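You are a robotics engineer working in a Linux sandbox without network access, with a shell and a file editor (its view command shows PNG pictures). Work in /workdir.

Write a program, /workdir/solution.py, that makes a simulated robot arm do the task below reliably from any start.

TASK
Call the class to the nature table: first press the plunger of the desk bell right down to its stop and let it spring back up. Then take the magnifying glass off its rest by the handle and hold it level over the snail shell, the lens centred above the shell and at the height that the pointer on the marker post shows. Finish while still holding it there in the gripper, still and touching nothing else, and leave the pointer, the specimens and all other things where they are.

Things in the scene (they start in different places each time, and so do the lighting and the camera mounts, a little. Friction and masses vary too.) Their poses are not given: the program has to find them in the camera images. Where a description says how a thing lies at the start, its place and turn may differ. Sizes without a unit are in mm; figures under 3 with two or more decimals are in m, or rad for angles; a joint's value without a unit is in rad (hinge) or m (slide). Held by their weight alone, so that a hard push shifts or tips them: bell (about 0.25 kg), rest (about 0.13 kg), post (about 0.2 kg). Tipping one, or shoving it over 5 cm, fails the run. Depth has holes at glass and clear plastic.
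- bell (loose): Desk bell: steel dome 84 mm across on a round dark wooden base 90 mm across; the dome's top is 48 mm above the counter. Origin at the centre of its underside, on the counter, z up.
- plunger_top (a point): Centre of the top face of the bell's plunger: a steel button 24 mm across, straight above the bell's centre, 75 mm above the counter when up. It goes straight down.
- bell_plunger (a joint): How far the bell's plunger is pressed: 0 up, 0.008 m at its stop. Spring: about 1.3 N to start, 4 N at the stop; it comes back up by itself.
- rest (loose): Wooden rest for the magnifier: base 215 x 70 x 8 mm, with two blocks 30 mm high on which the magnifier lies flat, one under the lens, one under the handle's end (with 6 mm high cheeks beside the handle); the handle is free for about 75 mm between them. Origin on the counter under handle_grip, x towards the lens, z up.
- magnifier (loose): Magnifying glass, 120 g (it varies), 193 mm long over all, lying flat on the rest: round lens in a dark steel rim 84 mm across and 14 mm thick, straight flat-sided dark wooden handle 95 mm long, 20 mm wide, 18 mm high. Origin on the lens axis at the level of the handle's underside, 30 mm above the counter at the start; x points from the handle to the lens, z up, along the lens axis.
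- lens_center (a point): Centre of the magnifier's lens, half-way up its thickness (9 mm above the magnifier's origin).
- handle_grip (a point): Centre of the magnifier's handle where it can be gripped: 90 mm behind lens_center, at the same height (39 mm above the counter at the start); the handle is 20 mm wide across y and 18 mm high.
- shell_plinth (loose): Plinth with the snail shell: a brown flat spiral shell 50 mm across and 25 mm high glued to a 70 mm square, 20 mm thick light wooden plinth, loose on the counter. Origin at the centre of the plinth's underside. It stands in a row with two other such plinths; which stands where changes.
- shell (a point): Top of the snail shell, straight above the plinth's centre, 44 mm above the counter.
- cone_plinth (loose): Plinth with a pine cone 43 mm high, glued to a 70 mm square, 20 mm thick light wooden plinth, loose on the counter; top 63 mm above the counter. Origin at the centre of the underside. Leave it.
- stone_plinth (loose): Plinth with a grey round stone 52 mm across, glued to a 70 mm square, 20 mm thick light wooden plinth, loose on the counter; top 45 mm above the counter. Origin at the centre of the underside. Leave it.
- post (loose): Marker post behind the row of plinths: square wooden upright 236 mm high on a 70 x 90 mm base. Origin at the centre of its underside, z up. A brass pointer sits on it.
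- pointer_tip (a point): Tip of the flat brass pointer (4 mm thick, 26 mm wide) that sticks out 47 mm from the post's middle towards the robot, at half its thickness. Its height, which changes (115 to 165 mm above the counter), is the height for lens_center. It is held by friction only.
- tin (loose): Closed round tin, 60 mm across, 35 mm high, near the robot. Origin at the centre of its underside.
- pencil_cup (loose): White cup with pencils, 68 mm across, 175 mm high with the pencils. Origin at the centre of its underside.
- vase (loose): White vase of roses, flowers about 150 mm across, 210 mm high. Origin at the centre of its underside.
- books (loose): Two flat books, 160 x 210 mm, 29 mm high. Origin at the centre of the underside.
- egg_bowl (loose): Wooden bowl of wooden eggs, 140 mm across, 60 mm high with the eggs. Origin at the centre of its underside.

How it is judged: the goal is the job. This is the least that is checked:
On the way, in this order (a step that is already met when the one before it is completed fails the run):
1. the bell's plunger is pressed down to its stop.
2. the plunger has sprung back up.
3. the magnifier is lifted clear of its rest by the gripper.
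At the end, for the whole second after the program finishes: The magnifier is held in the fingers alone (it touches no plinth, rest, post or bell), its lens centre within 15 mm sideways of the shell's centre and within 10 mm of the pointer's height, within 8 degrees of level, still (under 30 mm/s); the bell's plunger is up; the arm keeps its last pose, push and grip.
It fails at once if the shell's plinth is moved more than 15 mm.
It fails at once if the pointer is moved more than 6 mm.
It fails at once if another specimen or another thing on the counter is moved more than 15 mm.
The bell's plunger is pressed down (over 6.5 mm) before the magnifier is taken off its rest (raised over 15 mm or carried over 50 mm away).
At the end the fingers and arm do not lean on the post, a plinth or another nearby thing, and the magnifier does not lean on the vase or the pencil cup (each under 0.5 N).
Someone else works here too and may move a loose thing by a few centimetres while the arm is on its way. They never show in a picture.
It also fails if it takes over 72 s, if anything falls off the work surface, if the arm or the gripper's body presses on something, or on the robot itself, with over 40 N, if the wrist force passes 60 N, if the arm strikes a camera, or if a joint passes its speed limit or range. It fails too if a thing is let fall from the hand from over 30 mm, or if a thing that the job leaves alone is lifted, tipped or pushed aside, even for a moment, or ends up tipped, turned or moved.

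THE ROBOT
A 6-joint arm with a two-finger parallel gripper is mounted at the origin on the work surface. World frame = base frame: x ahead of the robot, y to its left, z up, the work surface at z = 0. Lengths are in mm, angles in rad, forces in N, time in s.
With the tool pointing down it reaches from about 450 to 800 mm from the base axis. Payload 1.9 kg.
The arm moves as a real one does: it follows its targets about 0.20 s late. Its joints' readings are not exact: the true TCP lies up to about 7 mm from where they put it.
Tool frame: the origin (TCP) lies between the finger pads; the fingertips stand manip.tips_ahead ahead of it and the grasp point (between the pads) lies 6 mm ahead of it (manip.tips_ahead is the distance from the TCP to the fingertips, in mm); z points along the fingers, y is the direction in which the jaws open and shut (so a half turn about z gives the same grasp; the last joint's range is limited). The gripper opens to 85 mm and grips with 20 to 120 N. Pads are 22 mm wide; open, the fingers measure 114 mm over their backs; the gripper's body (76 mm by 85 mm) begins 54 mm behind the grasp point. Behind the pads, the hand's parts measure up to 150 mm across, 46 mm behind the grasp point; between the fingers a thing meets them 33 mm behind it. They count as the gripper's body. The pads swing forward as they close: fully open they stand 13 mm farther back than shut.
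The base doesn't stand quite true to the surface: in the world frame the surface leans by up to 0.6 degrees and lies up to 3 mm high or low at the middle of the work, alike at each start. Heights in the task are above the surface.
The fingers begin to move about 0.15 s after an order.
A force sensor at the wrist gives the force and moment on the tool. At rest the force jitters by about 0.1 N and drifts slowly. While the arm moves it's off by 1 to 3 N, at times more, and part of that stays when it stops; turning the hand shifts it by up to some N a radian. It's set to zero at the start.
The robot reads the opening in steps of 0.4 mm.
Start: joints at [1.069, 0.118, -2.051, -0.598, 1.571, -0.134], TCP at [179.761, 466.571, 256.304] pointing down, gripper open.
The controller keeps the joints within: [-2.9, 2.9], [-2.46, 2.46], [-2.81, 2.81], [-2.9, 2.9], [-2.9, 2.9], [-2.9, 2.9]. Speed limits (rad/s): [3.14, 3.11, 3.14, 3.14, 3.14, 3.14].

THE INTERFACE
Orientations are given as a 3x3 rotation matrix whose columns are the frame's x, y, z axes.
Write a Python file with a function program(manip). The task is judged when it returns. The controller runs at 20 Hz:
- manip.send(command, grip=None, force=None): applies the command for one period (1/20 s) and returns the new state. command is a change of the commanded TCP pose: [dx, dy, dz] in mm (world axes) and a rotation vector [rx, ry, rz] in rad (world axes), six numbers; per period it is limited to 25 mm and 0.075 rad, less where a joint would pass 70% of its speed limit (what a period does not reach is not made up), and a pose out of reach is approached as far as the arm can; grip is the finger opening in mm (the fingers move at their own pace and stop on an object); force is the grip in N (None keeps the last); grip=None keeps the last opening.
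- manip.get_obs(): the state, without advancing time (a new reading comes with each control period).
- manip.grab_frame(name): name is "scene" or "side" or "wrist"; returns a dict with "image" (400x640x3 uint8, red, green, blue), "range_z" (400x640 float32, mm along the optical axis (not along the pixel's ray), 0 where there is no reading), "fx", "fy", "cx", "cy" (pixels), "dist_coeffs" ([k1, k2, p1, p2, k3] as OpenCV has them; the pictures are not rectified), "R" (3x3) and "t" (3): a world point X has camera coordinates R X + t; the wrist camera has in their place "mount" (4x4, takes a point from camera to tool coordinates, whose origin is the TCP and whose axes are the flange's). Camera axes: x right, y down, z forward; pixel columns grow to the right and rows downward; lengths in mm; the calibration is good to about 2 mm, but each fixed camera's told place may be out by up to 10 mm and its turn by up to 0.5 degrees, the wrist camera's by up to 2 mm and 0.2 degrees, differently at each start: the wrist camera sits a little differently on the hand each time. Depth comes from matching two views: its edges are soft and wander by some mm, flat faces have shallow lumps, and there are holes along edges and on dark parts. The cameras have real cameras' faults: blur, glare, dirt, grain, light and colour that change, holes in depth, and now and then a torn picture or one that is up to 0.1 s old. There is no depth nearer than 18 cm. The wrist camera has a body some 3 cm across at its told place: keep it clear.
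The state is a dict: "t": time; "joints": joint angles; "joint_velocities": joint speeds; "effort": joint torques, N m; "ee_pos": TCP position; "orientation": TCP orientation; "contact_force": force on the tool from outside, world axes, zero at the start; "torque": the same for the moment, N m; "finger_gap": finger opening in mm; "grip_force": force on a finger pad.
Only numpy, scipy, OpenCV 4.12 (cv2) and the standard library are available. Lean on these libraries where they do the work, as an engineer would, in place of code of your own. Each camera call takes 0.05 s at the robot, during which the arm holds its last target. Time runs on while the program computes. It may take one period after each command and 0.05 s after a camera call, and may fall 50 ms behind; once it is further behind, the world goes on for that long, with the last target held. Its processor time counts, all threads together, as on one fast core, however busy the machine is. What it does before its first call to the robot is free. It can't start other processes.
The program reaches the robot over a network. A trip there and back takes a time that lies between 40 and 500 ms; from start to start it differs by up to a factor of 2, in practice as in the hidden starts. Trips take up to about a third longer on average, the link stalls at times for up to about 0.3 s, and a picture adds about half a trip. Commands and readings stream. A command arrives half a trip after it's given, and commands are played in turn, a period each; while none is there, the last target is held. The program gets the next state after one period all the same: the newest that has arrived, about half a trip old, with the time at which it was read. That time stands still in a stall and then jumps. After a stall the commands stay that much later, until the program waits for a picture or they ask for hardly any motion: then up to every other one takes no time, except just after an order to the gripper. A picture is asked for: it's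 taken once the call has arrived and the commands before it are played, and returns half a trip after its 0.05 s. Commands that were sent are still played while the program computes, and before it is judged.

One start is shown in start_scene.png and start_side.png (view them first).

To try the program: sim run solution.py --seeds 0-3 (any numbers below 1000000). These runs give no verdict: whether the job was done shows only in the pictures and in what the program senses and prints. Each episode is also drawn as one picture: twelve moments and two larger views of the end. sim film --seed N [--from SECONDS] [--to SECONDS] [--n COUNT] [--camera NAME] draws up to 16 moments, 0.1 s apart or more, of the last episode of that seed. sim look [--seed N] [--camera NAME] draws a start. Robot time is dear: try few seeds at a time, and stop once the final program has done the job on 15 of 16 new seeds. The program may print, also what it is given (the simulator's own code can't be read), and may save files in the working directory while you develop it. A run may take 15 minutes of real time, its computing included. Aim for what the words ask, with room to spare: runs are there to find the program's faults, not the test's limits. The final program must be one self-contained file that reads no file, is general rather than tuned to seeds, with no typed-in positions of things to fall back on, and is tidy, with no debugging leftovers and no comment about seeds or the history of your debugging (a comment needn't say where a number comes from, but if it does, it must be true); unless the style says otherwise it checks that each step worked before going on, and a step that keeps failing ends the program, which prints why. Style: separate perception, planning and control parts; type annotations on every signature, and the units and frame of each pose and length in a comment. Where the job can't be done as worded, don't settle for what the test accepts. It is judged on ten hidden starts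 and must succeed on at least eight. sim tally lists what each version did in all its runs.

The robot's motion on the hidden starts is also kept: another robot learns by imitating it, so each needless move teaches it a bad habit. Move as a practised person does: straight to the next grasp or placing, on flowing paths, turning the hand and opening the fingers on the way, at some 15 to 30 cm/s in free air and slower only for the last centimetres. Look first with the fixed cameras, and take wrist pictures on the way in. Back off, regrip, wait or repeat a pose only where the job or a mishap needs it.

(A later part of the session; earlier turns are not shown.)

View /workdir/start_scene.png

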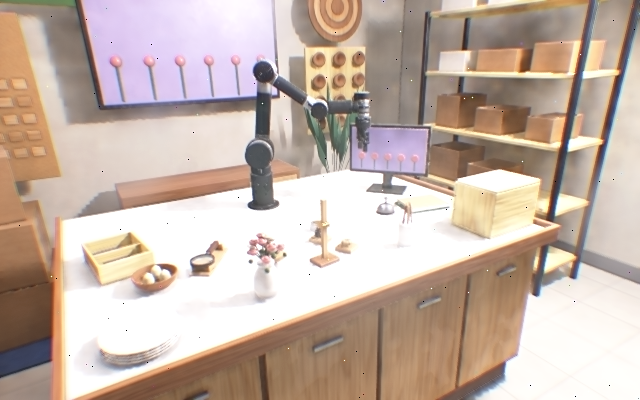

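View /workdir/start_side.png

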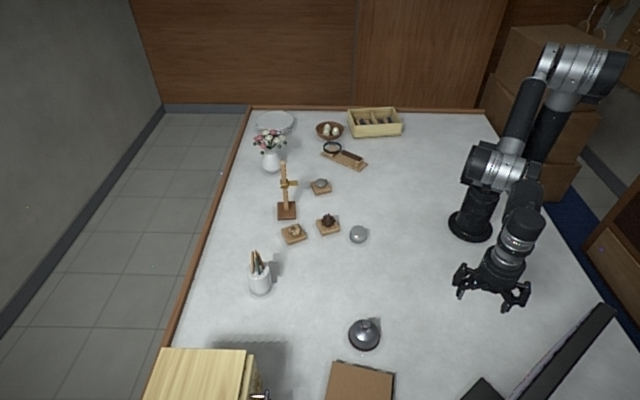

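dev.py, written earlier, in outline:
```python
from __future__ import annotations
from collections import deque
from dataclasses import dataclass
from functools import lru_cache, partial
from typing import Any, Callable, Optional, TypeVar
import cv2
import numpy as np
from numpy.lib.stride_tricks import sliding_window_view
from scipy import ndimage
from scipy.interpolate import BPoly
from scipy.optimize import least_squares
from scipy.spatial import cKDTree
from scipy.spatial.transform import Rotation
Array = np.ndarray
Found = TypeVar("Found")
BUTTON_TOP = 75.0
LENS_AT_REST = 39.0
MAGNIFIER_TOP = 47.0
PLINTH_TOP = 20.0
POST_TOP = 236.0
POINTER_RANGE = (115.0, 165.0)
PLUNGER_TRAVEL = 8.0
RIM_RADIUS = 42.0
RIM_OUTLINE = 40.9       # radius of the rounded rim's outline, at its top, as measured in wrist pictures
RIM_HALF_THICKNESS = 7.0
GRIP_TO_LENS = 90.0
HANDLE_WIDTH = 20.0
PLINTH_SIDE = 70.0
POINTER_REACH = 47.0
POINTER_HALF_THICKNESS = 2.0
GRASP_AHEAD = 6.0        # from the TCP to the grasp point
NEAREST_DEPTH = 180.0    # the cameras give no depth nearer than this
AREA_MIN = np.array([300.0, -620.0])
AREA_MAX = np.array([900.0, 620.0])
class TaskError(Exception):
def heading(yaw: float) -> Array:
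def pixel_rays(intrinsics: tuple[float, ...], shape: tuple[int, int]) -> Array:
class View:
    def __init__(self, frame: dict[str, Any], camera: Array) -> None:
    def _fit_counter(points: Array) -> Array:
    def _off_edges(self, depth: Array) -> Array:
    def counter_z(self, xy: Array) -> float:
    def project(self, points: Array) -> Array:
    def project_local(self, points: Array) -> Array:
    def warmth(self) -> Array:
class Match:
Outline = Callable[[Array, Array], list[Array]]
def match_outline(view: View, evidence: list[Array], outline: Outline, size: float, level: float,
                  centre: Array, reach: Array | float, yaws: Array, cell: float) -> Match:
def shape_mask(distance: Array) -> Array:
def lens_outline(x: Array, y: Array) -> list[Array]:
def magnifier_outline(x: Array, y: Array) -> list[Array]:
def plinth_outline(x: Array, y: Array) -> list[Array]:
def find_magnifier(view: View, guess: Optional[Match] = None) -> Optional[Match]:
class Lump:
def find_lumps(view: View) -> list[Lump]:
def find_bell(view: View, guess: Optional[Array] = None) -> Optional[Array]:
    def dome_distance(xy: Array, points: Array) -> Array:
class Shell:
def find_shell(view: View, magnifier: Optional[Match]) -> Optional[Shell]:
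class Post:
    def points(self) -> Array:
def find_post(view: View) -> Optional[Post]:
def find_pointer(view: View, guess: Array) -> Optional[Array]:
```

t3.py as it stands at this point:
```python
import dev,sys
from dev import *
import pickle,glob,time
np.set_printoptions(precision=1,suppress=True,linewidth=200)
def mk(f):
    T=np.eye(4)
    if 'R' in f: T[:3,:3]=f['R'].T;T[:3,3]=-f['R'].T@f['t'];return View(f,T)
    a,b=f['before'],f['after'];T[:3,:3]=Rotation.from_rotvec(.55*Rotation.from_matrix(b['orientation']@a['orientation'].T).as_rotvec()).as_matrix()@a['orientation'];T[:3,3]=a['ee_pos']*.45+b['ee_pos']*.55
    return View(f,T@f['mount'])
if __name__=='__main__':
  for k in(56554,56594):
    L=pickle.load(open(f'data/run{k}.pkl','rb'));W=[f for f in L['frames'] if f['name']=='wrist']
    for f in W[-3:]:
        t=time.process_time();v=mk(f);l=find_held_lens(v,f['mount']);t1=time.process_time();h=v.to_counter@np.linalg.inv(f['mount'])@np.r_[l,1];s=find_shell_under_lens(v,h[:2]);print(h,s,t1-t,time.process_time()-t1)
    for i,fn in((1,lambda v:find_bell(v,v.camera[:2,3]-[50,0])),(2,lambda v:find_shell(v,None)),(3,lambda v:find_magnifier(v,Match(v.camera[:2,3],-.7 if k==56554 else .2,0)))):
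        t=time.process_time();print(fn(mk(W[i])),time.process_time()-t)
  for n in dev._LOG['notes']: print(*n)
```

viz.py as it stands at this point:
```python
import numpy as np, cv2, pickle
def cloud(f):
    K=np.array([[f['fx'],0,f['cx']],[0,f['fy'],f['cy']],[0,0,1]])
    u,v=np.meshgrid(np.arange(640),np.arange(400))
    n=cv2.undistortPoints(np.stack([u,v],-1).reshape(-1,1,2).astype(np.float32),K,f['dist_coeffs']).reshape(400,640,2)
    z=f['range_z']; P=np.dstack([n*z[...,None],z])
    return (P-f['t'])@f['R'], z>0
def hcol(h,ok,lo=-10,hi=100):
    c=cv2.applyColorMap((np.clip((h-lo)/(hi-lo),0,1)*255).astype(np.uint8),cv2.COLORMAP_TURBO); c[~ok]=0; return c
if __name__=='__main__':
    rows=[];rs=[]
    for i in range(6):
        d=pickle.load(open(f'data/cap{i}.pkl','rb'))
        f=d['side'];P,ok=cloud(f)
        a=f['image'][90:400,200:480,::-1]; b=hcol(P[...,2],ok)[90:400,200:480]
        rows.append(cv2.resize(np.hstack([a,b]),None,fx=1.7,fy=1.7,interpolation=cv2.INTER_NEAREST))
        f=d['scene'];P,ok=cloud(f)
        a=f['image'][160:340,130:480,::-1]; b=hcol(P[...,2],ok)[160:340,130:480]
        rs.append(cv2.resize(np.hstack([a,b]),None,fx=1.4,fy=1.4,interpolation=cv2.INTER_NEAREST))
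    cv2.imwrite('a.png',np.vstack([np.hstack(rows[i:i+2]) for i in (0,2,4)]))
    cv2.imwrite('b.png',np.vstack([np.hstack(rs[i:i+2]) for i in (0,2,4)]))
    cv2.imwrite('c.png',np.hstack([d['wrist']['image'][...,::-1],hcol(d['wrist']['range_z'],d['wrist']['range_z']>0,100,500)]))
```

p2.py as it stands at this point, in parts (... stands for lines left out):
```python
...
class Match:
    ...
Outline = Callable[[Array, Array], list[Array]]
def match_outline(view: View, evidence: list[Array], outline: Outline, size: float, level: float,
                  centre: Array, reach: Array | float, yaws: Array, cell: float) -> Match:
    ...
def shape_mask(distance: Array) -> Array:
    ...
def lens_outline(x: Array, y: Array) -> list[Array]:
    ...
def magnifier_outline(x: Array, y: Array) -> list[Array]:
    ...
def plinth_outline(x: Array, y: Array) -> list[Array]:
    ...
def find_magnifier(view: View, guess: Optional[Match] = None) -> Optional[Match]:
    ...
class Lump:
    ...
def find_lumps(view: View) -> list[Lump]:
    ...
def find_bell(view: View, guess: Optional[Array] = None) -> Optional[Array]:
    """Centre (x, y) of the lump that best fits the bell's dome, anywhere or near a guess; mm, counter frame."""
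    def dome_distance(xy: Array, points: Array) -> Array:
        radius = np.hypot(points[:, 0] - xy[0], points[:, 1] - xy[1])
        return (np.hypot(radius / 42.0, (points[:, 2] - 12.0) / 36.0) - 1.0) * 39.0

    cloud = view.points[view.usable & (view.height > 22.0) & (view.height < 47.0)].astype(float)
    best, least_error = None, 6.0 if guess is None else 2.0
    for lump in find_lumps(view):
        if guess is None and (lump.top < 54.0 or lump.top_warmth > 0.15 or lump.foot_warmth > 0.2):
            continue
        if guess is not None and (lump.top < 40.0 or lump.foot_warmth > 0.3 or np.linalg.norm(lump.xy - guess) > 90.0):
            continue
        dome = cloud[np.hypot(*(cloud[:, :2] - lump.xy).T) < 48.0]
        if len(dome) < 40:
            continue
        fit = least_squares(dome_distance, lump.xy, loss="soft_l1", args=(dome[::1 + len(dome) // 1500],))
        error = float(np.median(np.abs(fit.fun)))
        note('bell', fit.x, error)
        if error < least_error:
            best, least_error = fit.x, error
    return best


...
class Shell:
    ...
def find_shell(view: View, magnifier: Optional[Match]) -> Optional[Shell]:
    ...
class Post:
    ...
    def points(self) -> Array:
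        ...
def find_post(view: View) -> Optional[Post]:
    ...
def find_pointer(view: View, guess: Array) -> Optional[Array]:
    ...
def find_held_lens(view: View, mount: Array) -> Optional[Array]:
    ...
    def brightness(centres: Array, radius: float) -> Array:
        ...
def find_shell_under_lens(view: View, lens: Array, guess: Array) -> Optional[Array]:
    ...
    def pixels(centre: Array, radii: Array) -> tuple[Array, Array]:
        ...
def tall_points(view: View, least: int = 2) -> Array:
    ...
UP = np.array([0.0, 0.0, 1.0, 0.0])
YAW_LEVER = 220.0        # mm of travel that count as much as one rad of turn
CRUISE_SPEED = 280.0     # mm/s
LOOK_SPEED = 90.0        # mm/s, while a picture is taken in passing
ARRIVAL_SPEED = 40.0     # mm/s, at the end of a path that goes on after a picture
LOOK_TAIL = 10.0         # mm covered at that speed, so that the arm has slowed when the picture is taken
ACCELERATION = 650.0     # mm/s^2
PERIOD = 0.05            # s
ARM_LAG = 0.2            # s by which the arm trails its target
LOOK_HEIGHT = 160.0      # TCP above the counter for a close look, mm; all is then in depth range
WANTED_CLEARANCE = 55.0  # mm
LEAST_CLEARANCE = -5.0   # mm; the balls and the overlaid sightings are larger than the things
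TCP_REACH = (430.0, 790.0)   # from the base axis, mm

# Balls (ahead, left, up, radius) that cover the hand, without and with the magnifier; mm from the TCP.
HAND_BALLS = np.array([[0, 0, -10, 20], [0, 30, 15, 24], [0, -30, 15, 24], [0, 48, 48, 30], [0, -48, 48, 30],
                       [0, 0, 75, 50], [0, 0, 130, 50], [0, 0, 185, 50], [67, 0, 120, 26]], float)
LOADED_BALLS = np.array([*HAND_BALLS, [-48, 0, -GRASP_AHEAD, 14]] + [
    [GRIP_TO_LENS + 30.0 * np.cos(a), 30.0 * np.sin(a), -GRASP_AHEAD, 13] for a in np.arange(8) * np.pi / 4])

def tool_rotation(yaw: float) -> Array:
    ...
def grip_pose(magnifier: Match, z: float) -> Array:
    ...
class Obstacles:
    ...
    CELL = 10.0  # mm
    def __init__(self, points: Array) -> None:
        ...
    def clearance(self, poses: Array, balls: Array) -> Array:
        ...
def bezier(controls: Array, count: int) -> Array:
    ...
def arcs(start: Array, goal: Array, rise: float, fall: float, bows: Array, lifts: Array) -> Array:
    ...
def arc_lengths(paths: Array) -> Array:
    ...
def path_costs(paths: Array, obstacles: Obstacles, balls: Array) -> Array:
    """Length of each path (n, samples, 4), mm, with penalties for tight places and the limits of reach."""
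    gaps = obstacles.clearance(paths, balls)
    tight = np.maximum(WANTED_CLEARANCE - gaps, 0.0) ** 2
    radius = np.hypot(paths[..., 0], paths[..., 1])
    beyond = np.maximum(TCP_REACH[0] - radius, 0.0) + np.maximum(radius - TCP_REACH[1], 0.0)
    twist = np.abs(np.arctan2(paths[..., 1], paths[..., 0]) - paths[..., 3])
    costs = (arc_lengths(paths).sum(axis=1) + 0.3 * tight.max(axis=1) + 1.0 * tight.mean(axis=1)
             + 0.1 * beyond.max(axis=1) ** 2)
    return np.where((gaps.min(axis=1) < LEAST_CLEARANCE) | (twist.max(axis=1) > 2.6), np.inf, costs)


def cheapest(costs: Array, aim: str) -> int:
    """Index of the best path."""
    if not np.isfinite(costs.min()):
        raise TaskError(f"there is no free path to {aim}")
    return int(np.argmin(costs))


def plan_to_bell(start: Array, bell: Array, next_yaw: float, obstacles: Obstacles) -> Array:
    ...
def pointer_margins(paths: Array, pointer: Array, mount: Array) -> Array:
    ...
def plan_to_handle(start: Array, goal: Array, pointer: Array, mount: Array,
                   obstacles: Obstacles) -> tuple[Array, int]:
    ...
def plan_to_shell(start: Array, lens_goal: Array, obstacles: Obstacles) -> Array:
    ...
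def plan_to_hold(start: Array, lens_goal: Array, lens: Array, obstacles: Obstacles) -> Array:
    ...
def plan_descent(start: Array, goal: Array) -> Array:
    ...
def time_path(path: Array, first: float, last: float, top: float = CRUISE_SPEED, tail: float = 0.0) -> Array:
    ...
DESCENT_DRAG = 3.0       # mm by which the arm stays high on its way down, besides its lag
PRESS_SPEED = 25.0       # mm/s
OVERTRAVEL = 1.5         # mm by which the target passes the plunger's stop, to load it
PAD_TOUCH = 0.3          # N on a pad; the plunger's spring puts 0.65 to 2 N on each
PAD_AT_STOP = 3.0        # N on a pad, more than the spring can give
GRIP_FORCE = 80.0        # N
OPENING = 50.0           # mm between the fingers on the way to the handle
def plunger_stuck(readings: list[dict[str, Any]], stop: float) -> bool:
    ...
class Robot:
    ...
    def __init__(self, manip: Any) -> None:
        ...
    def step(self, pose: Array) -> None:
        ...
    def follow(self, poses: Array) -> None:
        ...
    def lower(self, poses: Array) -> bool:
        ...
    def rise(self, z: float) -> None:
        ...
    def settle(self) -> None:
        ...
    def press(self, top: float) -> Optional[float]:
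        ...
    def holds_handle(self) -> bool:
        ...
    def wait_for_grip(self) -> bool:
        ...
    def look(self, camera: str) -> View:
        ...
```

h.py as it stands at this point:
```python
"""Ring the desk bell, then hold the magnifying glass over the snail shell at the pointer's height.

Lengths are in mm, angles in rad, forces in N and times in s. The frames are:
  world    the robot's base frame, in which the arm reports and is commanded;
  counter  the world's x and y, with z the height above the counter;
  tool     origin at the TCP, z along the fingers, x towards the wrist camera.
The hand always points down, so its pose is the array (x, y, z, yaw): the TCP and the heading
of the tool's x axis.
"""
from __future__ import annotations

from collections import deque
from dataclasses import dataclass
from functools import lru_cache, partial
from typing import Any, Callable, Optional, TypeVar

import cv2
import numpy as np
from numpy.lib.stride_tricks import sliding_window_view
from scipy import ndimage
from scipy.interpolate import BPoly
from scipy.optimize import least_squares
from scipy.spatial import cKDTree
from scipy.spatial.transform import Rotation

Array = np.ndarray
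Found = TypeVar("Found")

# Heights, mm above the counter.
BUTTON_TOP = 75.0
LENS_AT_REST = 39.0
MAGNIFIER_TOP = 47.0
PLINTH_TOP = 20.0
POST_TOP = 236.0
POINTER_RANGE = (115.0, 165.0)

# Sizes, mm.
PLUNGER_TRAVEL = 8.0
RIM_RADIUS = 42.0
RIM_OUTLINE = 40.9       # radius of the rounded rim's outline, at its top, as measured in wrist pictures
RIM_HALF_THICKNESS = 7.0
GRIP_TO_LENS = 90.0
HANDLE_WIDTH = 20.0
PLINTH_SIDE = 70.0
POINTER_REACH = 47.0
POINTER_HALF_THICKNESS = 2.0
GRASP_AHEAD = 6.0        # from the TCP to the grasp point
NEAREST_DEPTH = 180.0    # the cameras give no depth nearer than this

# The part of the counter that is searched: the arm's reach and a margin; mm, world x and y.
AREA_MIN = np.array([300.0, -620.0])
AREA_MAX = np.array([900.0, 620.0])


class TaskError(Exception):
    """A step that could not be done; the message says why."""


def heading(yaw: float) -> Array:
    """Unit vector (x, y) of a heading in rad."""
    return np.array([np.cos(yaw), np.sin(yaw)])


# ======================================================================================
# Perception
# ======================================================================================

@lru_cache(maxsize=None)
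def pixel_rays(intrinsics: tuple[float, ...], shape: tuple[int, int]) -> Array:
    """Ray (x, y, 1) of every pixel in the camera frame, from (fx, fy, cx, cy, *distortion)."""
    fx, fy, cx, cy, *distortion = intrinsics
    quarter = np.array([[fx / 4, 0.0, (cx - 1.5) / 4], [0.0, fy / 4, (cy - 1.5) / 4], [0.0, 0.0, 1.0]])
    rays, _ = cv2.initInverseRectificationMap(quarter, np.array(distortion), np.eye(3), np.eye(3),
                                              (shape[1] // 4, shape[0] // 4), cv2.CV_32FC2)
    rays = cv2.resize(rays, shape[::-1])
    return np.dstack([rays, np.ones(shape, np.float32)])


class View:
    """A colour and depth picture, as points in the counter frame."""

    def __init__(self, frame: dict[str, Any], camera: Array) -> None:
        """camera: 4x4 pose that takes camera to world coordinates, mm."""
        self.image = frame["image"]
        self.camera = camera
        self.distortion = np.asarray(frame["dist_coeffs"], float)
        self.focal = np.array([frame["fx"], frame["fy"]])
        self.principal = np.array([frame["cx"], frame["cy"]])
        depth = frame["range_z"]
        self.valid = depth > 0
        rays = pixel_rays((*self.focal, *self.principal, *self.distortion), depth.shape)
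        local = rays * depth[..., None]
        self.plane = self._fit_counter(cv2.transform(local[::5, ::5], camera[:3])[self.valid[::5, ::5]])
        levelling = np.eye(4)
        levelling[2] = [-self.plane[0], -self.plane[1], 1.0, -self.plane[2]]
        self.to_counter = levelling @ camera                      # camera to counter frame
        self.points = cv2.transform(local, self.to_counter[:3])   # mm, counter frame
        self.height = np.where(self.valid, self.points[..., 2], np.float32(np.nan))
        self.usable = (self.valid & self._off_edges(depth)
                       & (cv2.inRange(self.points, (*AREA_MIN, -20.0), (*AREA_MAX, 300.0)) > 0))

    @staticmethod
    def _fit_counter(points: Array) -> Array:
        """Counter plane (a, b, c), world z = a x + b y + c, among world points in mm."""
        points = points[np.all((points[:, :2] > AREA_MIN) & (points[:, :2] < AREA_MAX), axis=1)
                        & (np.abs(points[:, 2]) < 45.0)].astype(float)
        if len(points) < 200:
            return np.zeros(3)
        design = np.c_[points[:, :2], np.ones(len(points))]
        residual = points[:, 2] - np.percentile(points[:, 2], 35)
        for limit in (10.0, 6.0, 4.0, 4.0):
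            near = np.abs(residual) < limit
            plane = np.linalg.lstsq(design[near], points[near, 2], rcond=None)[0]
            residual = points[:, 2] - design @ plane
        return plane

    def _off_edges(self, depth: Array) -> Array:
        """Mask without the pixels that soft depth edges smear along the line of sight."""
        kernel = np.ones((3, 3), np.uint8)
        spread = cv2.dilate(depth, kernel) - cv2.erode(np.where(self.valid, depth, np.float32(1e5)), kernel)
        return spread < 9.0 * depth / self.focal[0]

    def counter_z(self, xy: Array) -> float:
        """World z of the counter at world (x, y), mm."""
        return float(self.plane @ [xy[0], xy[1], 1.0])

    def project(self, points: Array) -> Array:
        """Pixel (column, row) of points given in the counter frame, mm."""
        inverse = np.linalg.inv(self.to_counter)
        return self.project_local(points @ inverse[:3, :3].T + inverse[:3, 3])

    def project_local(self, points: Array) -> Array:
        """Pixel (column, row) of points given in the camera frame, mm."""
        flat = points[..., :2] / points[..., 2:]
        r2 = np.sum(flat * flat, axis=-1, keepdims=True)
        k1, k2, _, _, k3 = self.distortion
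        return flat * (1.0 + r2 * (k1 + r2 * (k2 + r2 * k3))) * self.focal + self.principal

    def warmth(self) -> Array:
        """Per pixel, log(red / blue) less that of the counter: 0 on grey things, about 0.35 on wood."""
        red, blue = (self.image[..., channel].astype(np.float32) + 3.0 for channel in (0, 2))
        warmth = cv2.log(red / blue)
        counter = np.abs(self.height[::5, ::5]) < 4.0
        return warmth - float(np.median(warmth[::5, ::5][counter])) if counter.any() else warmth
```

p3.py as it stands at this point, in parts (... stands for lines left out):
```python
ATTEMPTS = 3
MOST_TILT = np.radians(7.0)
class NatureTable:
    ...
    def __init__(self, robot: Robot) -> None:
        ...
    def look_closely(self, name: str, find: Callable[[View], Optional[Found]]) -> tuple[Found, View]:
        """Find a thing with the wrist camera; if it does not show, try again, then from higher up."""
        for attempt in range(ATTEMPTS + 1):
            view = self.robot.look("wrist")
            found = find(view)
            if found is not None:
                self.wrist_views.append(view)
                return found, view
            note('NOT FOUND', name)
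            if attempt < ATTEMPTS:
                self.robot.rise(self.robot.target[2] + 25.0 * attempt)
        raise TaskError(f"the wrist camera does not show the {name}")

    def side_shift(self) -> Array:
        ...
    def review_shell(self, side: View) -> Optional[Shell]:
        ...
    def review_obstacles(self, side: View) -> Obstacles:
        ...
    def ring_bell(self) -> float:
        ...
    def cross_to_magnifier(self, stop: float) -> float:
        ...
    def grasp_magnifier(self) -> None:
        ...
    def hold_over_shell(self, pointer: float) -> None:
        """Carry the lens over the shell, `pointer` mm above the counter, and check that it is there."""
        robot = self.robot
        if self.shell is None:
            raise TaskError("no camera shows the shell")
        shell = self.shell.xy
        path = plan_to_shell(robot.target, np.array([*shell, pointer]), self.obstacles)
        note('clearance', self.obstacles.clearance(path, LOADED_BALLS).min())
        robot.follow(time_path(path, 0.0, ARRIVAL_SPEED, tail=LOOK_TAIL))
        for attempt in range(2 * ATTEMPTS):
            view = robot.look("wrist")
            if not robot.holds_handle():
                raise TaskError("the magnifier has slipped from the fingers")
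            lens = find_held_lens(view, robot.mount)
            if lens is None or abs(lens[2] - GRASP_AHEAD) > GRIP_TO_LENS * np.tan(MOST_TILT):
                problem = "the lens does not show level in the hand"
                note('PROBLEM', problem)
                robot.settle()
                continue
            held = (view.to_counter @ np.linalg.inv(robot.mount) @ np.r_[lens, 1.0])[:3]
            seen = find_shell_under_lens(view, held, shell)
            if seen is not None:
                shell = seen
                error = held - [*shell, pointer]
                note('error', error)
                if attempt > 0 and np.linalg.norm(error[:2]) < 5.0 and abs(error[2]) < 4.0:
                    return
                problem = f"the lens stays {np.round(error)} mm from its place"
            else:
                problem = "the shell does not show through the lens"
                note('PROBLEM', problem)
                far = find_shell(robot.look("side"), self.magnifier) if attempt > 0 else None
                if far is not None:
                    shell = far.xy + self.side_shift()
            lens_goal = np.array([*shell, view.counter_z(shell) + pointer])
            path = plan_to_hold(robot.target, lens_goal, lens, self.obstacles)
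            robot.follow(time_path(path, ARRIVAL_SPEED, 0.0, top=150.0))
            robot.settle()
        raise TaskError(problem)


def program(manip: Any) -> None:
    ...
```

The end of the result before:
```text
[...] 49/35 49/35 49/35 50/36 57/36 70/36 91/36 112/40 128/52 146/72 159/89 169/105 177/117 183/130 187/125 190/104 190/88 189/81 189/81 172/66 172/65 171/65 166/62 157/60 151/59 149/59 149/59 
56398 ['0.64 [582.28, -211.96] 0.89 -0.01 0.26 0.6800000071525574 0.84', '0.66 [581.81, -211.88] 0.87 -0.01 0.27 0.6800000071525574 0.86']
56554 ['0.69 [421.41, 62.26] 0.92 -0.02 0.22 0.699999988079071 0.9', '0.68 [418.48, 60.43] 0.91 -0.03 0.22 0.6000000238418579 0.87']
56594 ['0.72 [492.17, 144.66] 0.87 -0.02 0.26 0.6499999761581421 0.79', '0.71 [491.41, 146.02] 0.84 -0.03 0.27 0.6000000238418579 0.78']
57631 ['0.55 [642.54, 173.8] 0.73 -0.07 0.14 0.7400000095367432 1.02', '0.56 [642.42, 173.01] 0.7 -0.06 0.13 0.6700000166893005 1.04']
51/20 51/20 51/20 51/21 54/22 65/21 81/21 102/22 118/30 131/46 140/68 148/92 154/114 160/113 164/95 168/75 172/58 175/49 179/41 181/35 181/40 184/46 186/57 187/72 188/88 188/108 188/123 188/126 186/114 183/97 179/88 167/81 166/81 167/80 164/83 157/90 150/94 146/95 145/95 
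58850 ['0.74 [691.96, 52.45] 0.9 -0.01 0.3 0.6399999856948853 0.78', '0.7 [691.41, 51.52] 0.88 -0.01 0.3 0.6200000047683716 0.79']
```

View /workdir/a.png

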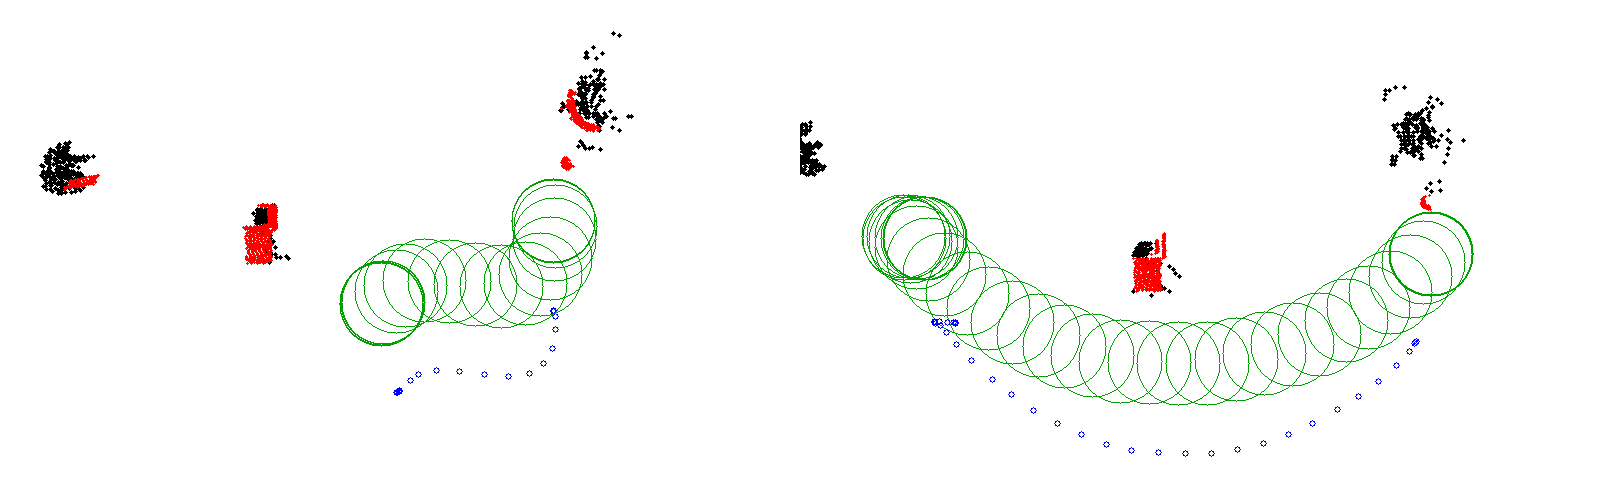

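```bash
cd /workdir; python3 - <<'E'
def rep(a,b):
    global s
    assert a in s,a
    s=s.replace(a,b)
s=open('p2.py').read()
i=s.index('    tight = np.maximum(WANTED');j=s.index('def cheapest')
s=s[:i]+'''    travelled = np.pad(np.cumsum(arc_lengths(paths), axis=1), ((0, 0), (1, 0)))
    length = travelled[:, -1]
    # A tight start or goal cannot be helped: there the wanted gap narrows to what can be had.
    wanted = np.minimum(gaps[:, :1] + 0.5 * travelled, gaps[:, -1].max() + 0.5 * (length[:, None] - travelled))
    tight = np.maximum(np.minimum(wanted, WANTED_CLEARANCE) - gaps, 0.0) ** 2
    radius = np.hypot(paths[..., 0], paths[..., 1])
    beyond = np.maximum(TCP_REACH[0] - radius, 0.0) + np.maximum(radius - TCP_REACH[1], 0.0)
    twist = np.abs(np.arctan2(paths[..., 1], paths[..., 0]) - paths[..., 3])
    blocked = (gaps.min(axis=1) < np.minimum(LEAST_CLEARANCE, gaps[:, 0] - 5.0)) | (twist.max(axis=1) > MOST_TWIST)
    costs = length + 0.4 * tight.max(axis=1) + tight.mean(axis=1) + 0.1 * beyond.max(axis=1) ** 2
    return np.where(blocked, np.inf, costs)


'''+s[j:]
rep("TCP_REACH = (430.0, 790.0)   # from the base axis, mm\n","MOST_TWIST = 2.6         # rad between the hand's heading and the arm's, within the last joint's range\nTCP_REACH = (430.0, 790.0)   # from the base axis, mm\n")
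rep("6.0 if guess is None else 2.0","6.0 if guess is None else 1.5")
open('p2.py','w').write(s)
s=open('h.py').read()
rep("    def project(self",'''    def shows_counter(self) -> bool:
        """Whether the counter shows flat and where it should, which it need not in a faulty picture."""
        flat = np.abs(self.height[::5, ::5]) < 4.0
        return bool(flat.sum() > 0.3 * self.valid[::5, ::5].sum() and np.hypot(*self.plane[:2]) < 0.05
                    and abs(self.counter_z(self.camera[:2, 3])) < 18.0)

    def project(self''')
open('h.py','w').write(s)
s=open('p3.py').read()
rep("            found = find(view)\n","            found = find(view) if view.shows_counter() else None\n            note('counter', view.plane[:2] * 1000, view.counter_z(view.camera[:2, 3]), (np.abs(view.height) < 4).sum() / view.valid.sum())\n")
rep('''            lens = find_held_lens(view, robot.mount)
''','''            lens = find_held_lens(view, robot.mount) if view.shows_counter() else None
            note('counter', view.plane[:2] * 1000, view.counter_z(view.camera[:2, 3]), (np.abs(view.height) < 4).sum() / view.valid.sum())
''')
rep('"the lens does not show level in the hand"','"the wrist camera does not show the lens level above the counter"')
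open('p3.py','w').write(s)
E
sed -i 's/b\.xy/b/g' t1.py; cat h.py p2.py p3.py devtail.py > dev.py; python3 t1.py | cut -c1-130; cp a.png b.png; sim run dev.py --seeds 100-105 | cut -c1-220 | grep -v ' ptr '
cat > sp.py <<'E'
import pickle,glob,os,numpy as np,cv2,sys
ims=[]
for fn in sorted(glob.glob('data/run*'),key=os.path.getmtime)[-6:]:
    L=pickle.load(open(fn,'rb'));S=[o for t,o,g in L['steps']]+[f['after'] for f in L['frames']];S={o['t']:o for o in S};T=np.array(sorted(S));P=np.array([S[t]['ee_pos'] for t in T]);V=np.linalg.norm(np.diff(P,axis=0),axis=1)/np.diff(T)
    im=np.full((260,1400,3),255,np.uint8)
    for y in(0,100,200,300): cv2.line(im,(0,int(250-y*.75)),(1400,int(250-y*.75)),(210,210,210))
    for t in range(20): cv2.line(im,(t*80,0),(t*80,260),(230,230,230))
    cv2.polylines(im,[np.c_[(T[1:]+T[:-1])*40,250-V*.75].astype(int)],False,(0,0,255),2);cv2.polylines(im,[np.c_[T*80,250-P[:,2]*.75].astype(int)],False,(255,0,0),1);cv2.putText(im,fn,(1200,20),0,.5,0);ims.append(im)
cv2.imwrite('a.png',np.vstack(ims))
E
python3 sp.py
```

View /workdir/a.png

```text
0 mag 0.58 0.55 bell ['1.94'] shell 0.0 ptr 125 clr [142. 117.  69.] apex [234.   1.  56.] r 643 [9186.   29.   30.   92.]
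seed 100: ran (17.02 s, 1.37 s of it while the program computed)
  peaks (forces smoothed over 0.04 s; joint_speed as a share of its limit): {'wrist_N': 7.88, 'joint_speed': 0.24}
  printed:
    log 57474
    0 bell [562.75, -235.78] 2.26
    0 mag 0.67 [509.0, 346.0] -0.16 0.65
    0 survey [562.75, -235.78] [509.0, 346.0] Post(xy=array([674.3,  -2.8]), pointer=array([641.4,  -8.2, 118.1]), pointer_seen=True) Shell(xy=array([676.2, 259.4]), doubt=0.27695600592778646)
    4.88 bell [550.31, -235.69] 0.43
    4.88 counter [0.07, -5.17] 1.6 0.75
    6.69 press [550.31, -235.69] 101.65 92.58
    8.34 counter [-0.73, -8.96] 0.56 0.82
    8.34 pointer [638.37, -4.38, 118.73]
    8.34 release [1.62, 1.11]
    10.31 mag 0.53 [505.0, 339.0] -0.16 0.67
    10.31 counter [0.93, -13.97] -2.64 0.73
    11.72 review Shell(xy=array([676.2, 259.4]), doubt=0.27695600592778646) Shell(xy=array([675.4, 259.6]), doubt=0.36538188983327674) Shell(xy=array([667.5, 250.4]), doubt=1.7050692915188737) [[-12.44, 0.09], [-2.98, 3.
    12.17 clearance 65.24
    13.87 lens [90.5, 0.4, 7.4] 1.0 0.8500000238418579
    13.87 counter [3.63, -10.73] 0.52 0.8
    13.87 plinth 0.68 [667.46, 247.41] 0.86 -0.03 0.23 0.6800000071525574 0.83
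    13.87 error [-2.52, 4.04, 32.55]
    14.89 lens [90.5, 0.4, 7.3] 1.0 0.7400000095367432
    14.89 counter [-1.07, -12.35] -2.05 0.84
    14.89 plinth 0.65 [666.46, 246.41] 0.85 -0.03 0.23 0.6600000262260437 0.82
    14.89 error [1.23, 1.25, 3.83]
seed 101: ran (15.68 s, 0.42 s of it while the program computed)
  peaks (forces smoothed over 0.04 s; joint_speed as a share of its limit): {'wrist_N': 10.46, 'joint_speed': 0.21}
  printed:
    log 57752
    0 bell [439.25, 372.97] 1.36
    0 mag 0.46 [589.0, -406.0] -0.42 0.42
    0 survey [439.25, 372.97] [589.0, -406.0] Post(xy=array([731. , 100.8]), pointer=array([698.1,  97.8, 125.4]), pointer_seen=True) Shell(xy=array([600. , 163.6]), doubt=2.0696373685823346)
    2.15 bell [435.93, 375.86] 0.42
    2.15 counter [-1.06, -14.01] -9.84 0.79
    3.74 press [435.93, 375.86] 90.81 87.0
    6.14 counter [-2.34, -7.07] 1.58 0.76
    6.14 pointer [698.98, 93.0, 126.75]
    6.14 release [1.5, 1.09]
    8.15 mag 0.52 [579.0, -405.0] -0.42 0.65
    8.15 counter [-0.02, -3.32] 0.63 0.71
    9.54 review Shell(xy=array([600. , 163.6]), doubt=2.0696373685823346) Shell(xy=array([600.6, 162.3]), doubt=0.7545270717855601) Shell(xy=array([599.1, 151.7]), doubt=0.2680602324267235) [[-3.33, 2.89], [0.9, -4.76], 
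    9.98 clearance 48.6
    12.83 lens [90.3, 0.9, 5.5] 0.98 0.8199999928474426
    12.83 counter [-0.42, -9.59] -0.11 0.85
    12.83 plinth 0.69 [595.07, 159.68] 0.84 -0.01 0.24 0.6899999976158142 0.79
    12.83 error [3.0, -13.09, 33.42]
    13.82 lens [90.3, 0.9, 5.5] 1.0 0.8399999737739563
    13.82 counter [-2.45, -9.92] -0.58 0.84
    13.82 plinth 0.65 [594.07, 160.68] 0.81 -0.01 0.26 0.6299999952316284 0.78
    13.82 error [1.23, -0.85, 1.35]
seed 102: ran (16.05 s, 0.19 s of it while the program computed)
  peaks (forces smoothed over 0.04 s; joint_speed as a share of its limit): {'wrist_N': 7.42, 'joint_speed': 0.25}; upsets: ['bell was moved 26 mm at 3.5 s']
  printed:
    log 54683
    0 bell [582.44, -286.61] 2.58
    0 mag 0.53 [593.0, 156.0] -0.58 0.54
    0 survey [582.44, -286.61] [593.0, 156.0] Post(xy=array([ 709.3, -114.1]), pointer=array([ 676.4, -125. ,  142.1]), pointer_seen=True) Shell(xy=array([493.4, -40.8]), doubt=1.018238607988353)
    4.11 bell [554.49, -264.19] 0.53
    4.11 counter [-0.22, -5.2] 0.63 0.78
    6.03 press [554.49, -264.19] 100.58 92.76
    7.58 counter [-1.72, -8.39] -2.68 0.88
    7.58 pointer [673.23, -101.84, 142.65]
    7.58 release [1.64, 1.15]
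    9.29 mag 0.51 [590.0, 155.0] -0.61 0.66
    9.29 counter [-1.4, -12.61] -5.13 0.81
    10.66 review Shell(xy=array([493.4, -40.8]), doubt=1.018238607988353) None Shell(xy=array([492.3, -42. ]), doubt=0.6266195688962657) [[-27.95, 22.42], [-3.19, 23.11], [-3.0, -1.0]]
    11.11 clearance 117.2
    12.81 lens [90.7, 0.0, 4.3] 1.0 0.7799999713897705
    12.81 counter [-3.99, -9.4] -8.07 0.87
    12.81 plinth 0.58 [490.34, -43.05] 0.76 -0.03 0.23 0.5199999809265137 0.84
    12.81 error [3.85, 3.2, 40.21]
    14.09 lens [90.7, 0.0, 4.3] 0.98 0.8299999833106995
    14.09 counter [-2.6, -9.78] -3.43 0.86
    14.09 plinth 0.56 [491.34, -43.05] 0.7 -0.03 0.24 0.4399999976158142 0.87
    14.09 error [-0.69, 0.23, -3.36]
seed 103: ran (15.11 s, 0.31 s of it while the program computed)
  peaks (forces smoothed over 0.04 s; joint_speed as a share of its limit): {'wrist_N': 15.5, 'joint_speed': 0.29}; upsets: ['bell was moved 18 mm at 1.3 s']
  printed:
    log 54914
    0 bell [349.22, 326.15] 1.2
    0 mag 0.51 [533.0, -297.0] 0.17 0.38
    0 survey [349.22, 326.15] [533.0, -297.0] Post(xy=array([ 638.7, -169.1]), pointer=array([ 605.8, -158.9,  143.8]), pointer_seen=True) Shell(xy=array([696.9,  20.4]), doubt=0.5299376208300565)
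    1.9 bell [355.63, 295.38] 0.55
    1.9 counter [-0.72, -14.31] -7.09 0.91
    3.66 press [355.63, 295.38] 94.21 87.88
    5.67 counter [-2.44, -6.75] -2.56 0.83
    5.67 pointer [610.7, -173.89, 146.49]
    5.67 release [1.38, 0.84]
    7.42 mag 0.53 [533.0, -315.0] 0.19 0.68
    7.42 counter [0.18, -3.59] 1.44 0.74
    8.93 review Shell(xy=array([696.9,  20.4]), doubt=0.5299376208300565) Shell(xy=array([697. ,  19.4]), doubt=0.04171196663810406) None [[6.41, -30.77], [4.95, -14.99], [0.0, -18.0]]
    9.39 clearance 55.08
    11.95 lens [90.0, 1.8, 6.9] 0.96 0.7799999713897705
    11.95 counter [0.03, -8.14] -2.26 0.88
    11.95 plinth 0.65 [698.88, -1.61] 0.84 -0.04 0.23 0.6499999761581421 0.83
    11.95 error [0.31, -0.45, 35.01]
    13.02 lens [90.3, 1.8, 6.2] 0.98 0.7799999713897705
    13.02 counter [-2.05, -7.6] -1.82 0.9
    13.02 plinth 0.62 [699.88, -2.61] 0.81 -0.04 0.23 0.6100000143051147 0.81
    13.02 error [-0.47, 1.58, 1.29]
seed 104: ran (15.91 s, 0.27 s of it while the program computed)
  peaks (forces smoothed over 0.04 s; joint_speed as a share of its limit): {'wrist_N': 12.02, 'joint_speed': 0.26}
  printed:
    log 56493
    0 bell [471.43, -284.61] 1.97
    0 mag 0.62 [568.0, 254.0] -0.12 0.6
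    0 survey [471.43, -284.61] [568.0, 254.0] Post(xy=array([686. ,  33.8]), pointer=array([653.1,  28. , 152.7]), pointer_seen=True) Shell(xy=array([434.9,  59.8]), doubt=0.10390800165259861)
    4.19 bell [474.66, -293.79] 0.46
    4.19 counter [1.26, -4.14] 1.6 0.81
    5.83 press [474.66, -293.79] 101.64 92.77
    7.72 counter [0.56, -9.42] 0.85 0.86
    7.72 pointer [663.17, 22.11, 152.85]
    7.72 release [1.51]
    9.36 mag 0.49 [576.0, 240.0] -0.14 0.66
    9.36 counter [0.24, -13.37] -1.72 0.76
    10.69 review Shell(xy=array([434.9,  59.8]), doubt=0.10390800165259861) None Shell(xy=array([439.4,  48.5]), doubt=4.3777190064279905) [[3.23, -9.18], [10.02, -5.9], [8.0, -14.0]]
    11.12 clearance 116.0
    13.07 lens [90.4, 0.7, 6.8] 0.88 0.8899999856948853
    13.07 counter [-3.65, -12.23] -0.13 0.91
    13.07 plinth 0.69 [438.43, 47.52] 0.86 -0.02 0.27 0.7099999785423279 0.81
    13.07 error [3.39, 2.34, 34.31]
    14.06 lens [90.4, 0.7, 6.8] 0.98 0.8600000143051147
    14.06 counter [-2.51, -11.93] 0.14 0.92
    14.06 plinth 0.68 [438.43, 47.52] 0.83 -0.03 0.27 0.6800000071525574 0.78
    14.06 error [0.33, 0.26, 0.94]
seed 105: ran (16.55 s, 0.22 s of it while the program computed)
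  peaks (forces smoothed over 0.04 s; joint_speed as a share of its limit): {'wrist_N': 10.0, 'joint_speed': 0.32}; upsets: ['bell was moved 29 mm at 3.6 s']
  printed:
    log 54775
    0 bell [367.41, -266.12] 2.15
    0 mag 0.6 [477.0, 262.0] 0.3 0.57
    0 survey [367.41, -266.12] [477.0, 262.0] Post(xy=array([ 707.7, -105.4]), pointer=array([ 674.8, -117.9,  130.2]), pointer_seen=True) Shell(xy=array([503.3,  75.1]), doubt=0.7810262438265195)
    3.98 bell [392.51, -241.94] 0.48
    3.98 counter [1.0, -1.53] -0.01 0.79
    5.76 press [392.51, -241.94] 99.97 92.47
    7.41 counter [-1.33, -6.44] -1.22 0.8
    7.41 NOT FOUND pointer
    7.9 counter [-0.61, -6.99] -0.97 0.82
    7.9 pointer [683.76, -108.83, 132.53]
    7.9 release [1.29]
    9.67 mag 0.53 [482.0, 257.0] 0.28 0.68
    9.67 counter [-0.33, -11.04] -4.66 0.88
    11.12 review Shell(xy=array([503.3,  75.1]), doubt=0.7810262438265195) Shell(xy=array([502.6,  74.8]), doubt=0.44133001365237323) Shell(xy=array([510.2,  69.2]), doubt=1.9129509264005542) [[25.09, 24.18], [9.0, 9.07]
    11.85 clearance 176.72
    13.46 lens [89.7, 1.8, 4.3] 0.98 0.7699999809265137
    13.46 counter [0.29, -8.31] -0.91 0.82
    13.46 plinth 0.67 [509.17, 69.18] 0.91 -0.01 0.29 0.6299999952316284 0.84
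    13.46 error [1.21, 1.75, 37.59]
    14.53 lens [89.7, 1.8, 4.0] 0.98 0.7300000190734863
    14.53 counter [-1.01, -8.26] -1.41 0.81
    14.53 plinth 0.67 [509.17, 69.18] 0.88 -0.01 0.31 0.5299999713897705 0.83
    14.53 error [0.38, -0.59, 1.85]
seed 100 drawn, picture: /workdir/pics/film_43_100.png
seed 101 drawn, picture: /workdir/pics/film_43_101.png
seed 102 drawn, picture: /workdir/pics/film_43_102.png
seed 103 drawn, picture: /workdir/pics/film_43_103.png
seed 104 drawn, picture: /workdir/pics/film_43_104.png
seed 105 drawn, picture: /workdir/pics/film_43_105.png
6 run
Traceback (most recent call last):
  File "/workdir/t1.py", line 19, in <module>
    for q in ob.points: cv2.circle(im,px(q),1,(0,0,0))
             ^^^^^^^^^
AttributeError: 'Obstacles' object has no attribute 'points'
```

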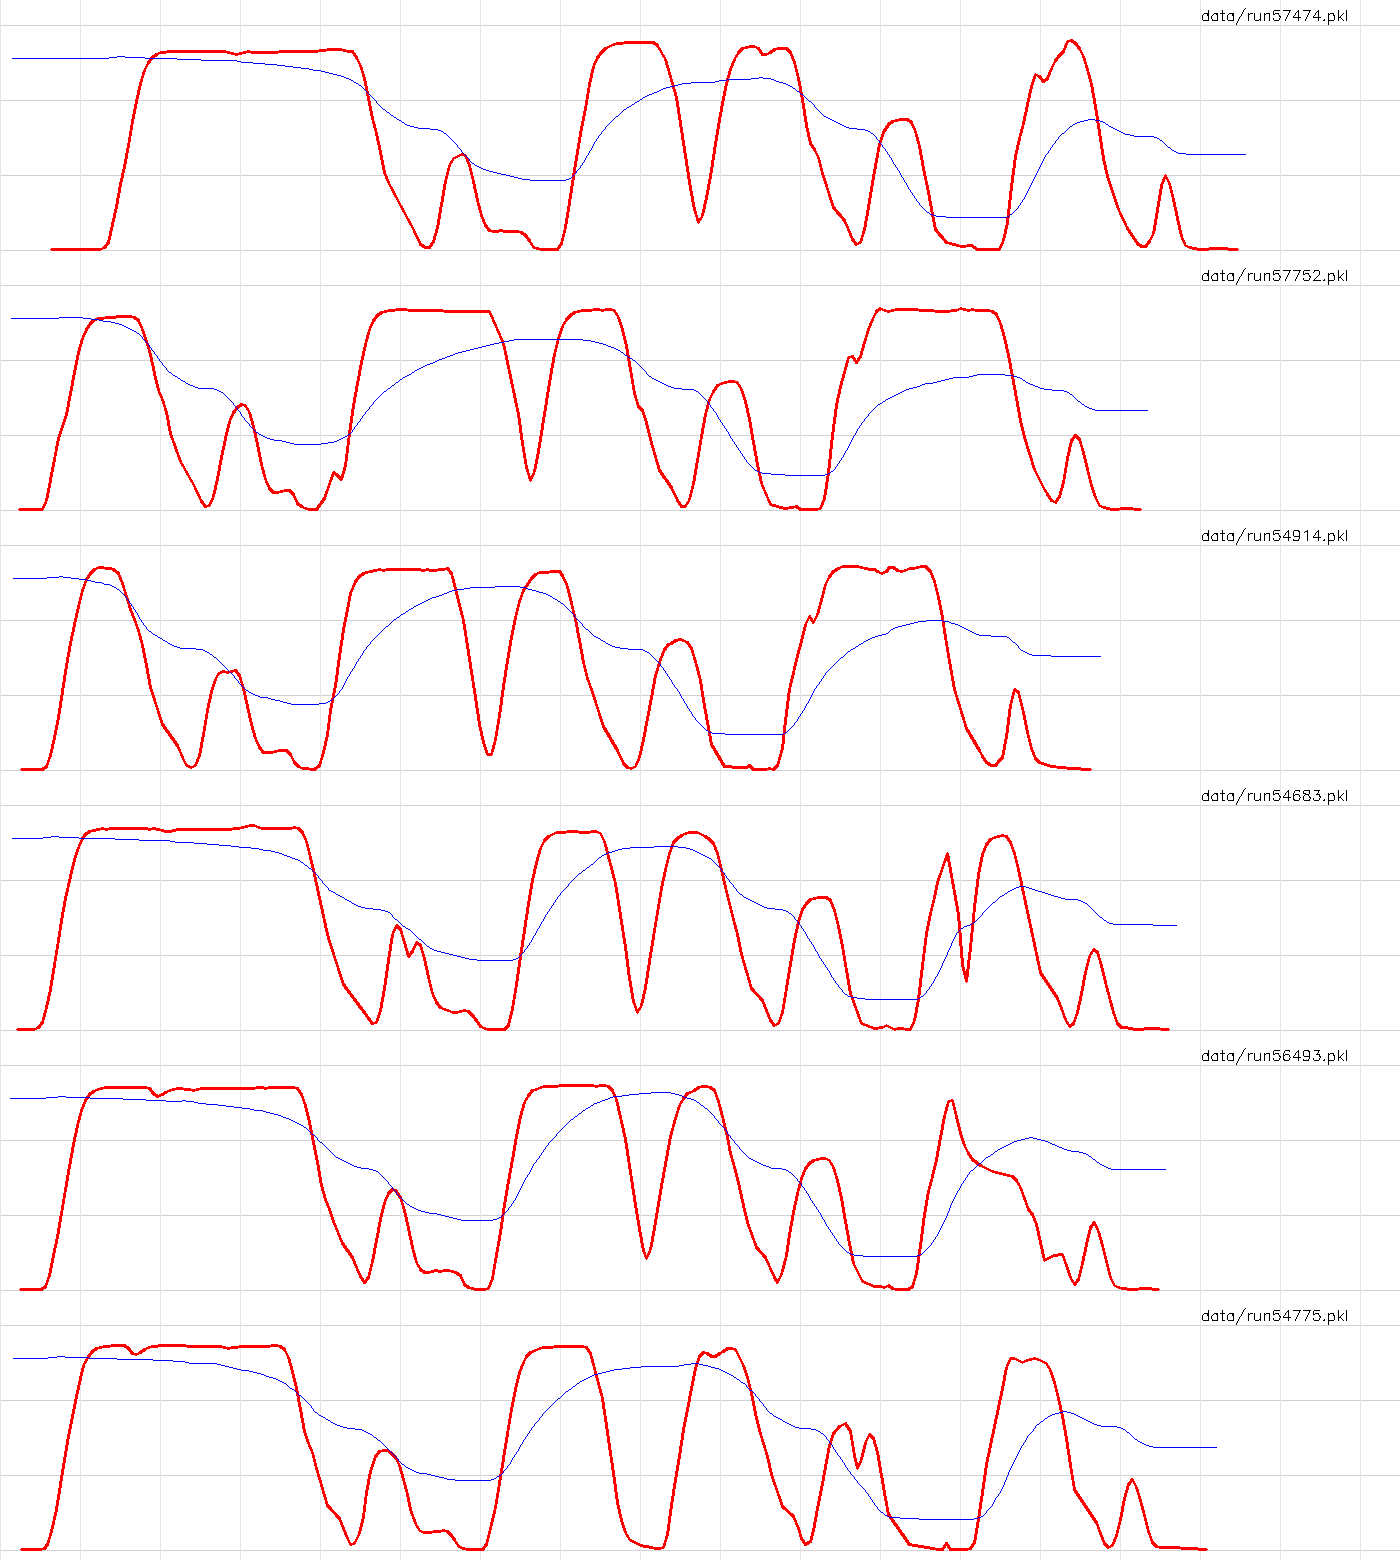

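```bash
cd /workdir; cat > t7.py <<'E'
import dev
from t3 import *
for k,tu,b in((58850,4.0,(488,-315)),(55310,1.6,(520,385)),(57631,2.4,(520,185)),(54365,3.0,(408,-225)),(54683,3.5,(580,-280)),(54914,1.3,(350,310)),(54775,3.6,(372,-265))):
    L=pickle.load(open(f'data/run{k}.pkl','rb'));S=L['steps'];T=np.array([o['t'] for _,o,_ in S]);p=S[np.searchsorted(T,tu)][1]['ee_pos'];print(k,p,np.linalg.norm(p-[*b,75]).round())
print([n for n in L['notes'] if n[1]=='ptr'])
W=[f for f in L['frames'] if f['name']=='wrist'][1:3]
from viz import hcol
cv2.imwrite('a.png',np.vstack([np.hstack([f['image'][...,::-1],hcol(np.nan_to_num(mk(f).height),f['range_z']>0,0,170)]) for f in W]))
E
python3 t7.py
```

View /workdir/a.png

```text
58850 [ 489.8 -283.9  209. ] 138.0
55310 [345.2 429.9 251.8] 253.0
57631 [515.7 208.5 205.6] 133.0
54365 [424.1 -33.4 239.5] 253.0
54683 [ 546.5 -162.2  234.7] 201.0
54914 [276.2 388.3 247.9] 204.0
54775 [ 377.5 -226.3  215.8] 146.0
[(7.4083, 'ptr', '[684.5599975585938, -107.7699966430664, 135.25]', '2.140000104904175', '29.88', '36.42', '1786', '0.79'), (7.9, 'ptr', '[703.0, -104.91999816894531, 141.41000366210938]', '0.9399999976158142', '11.37', '30.52', '530', '0.74'), (7.9, 'ptr', '[683.530029296875, -108.73999786376953, 134.5399932861328]', '0.7699999809265137', '24.52', '32.95', '1375', '0.98')]
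```

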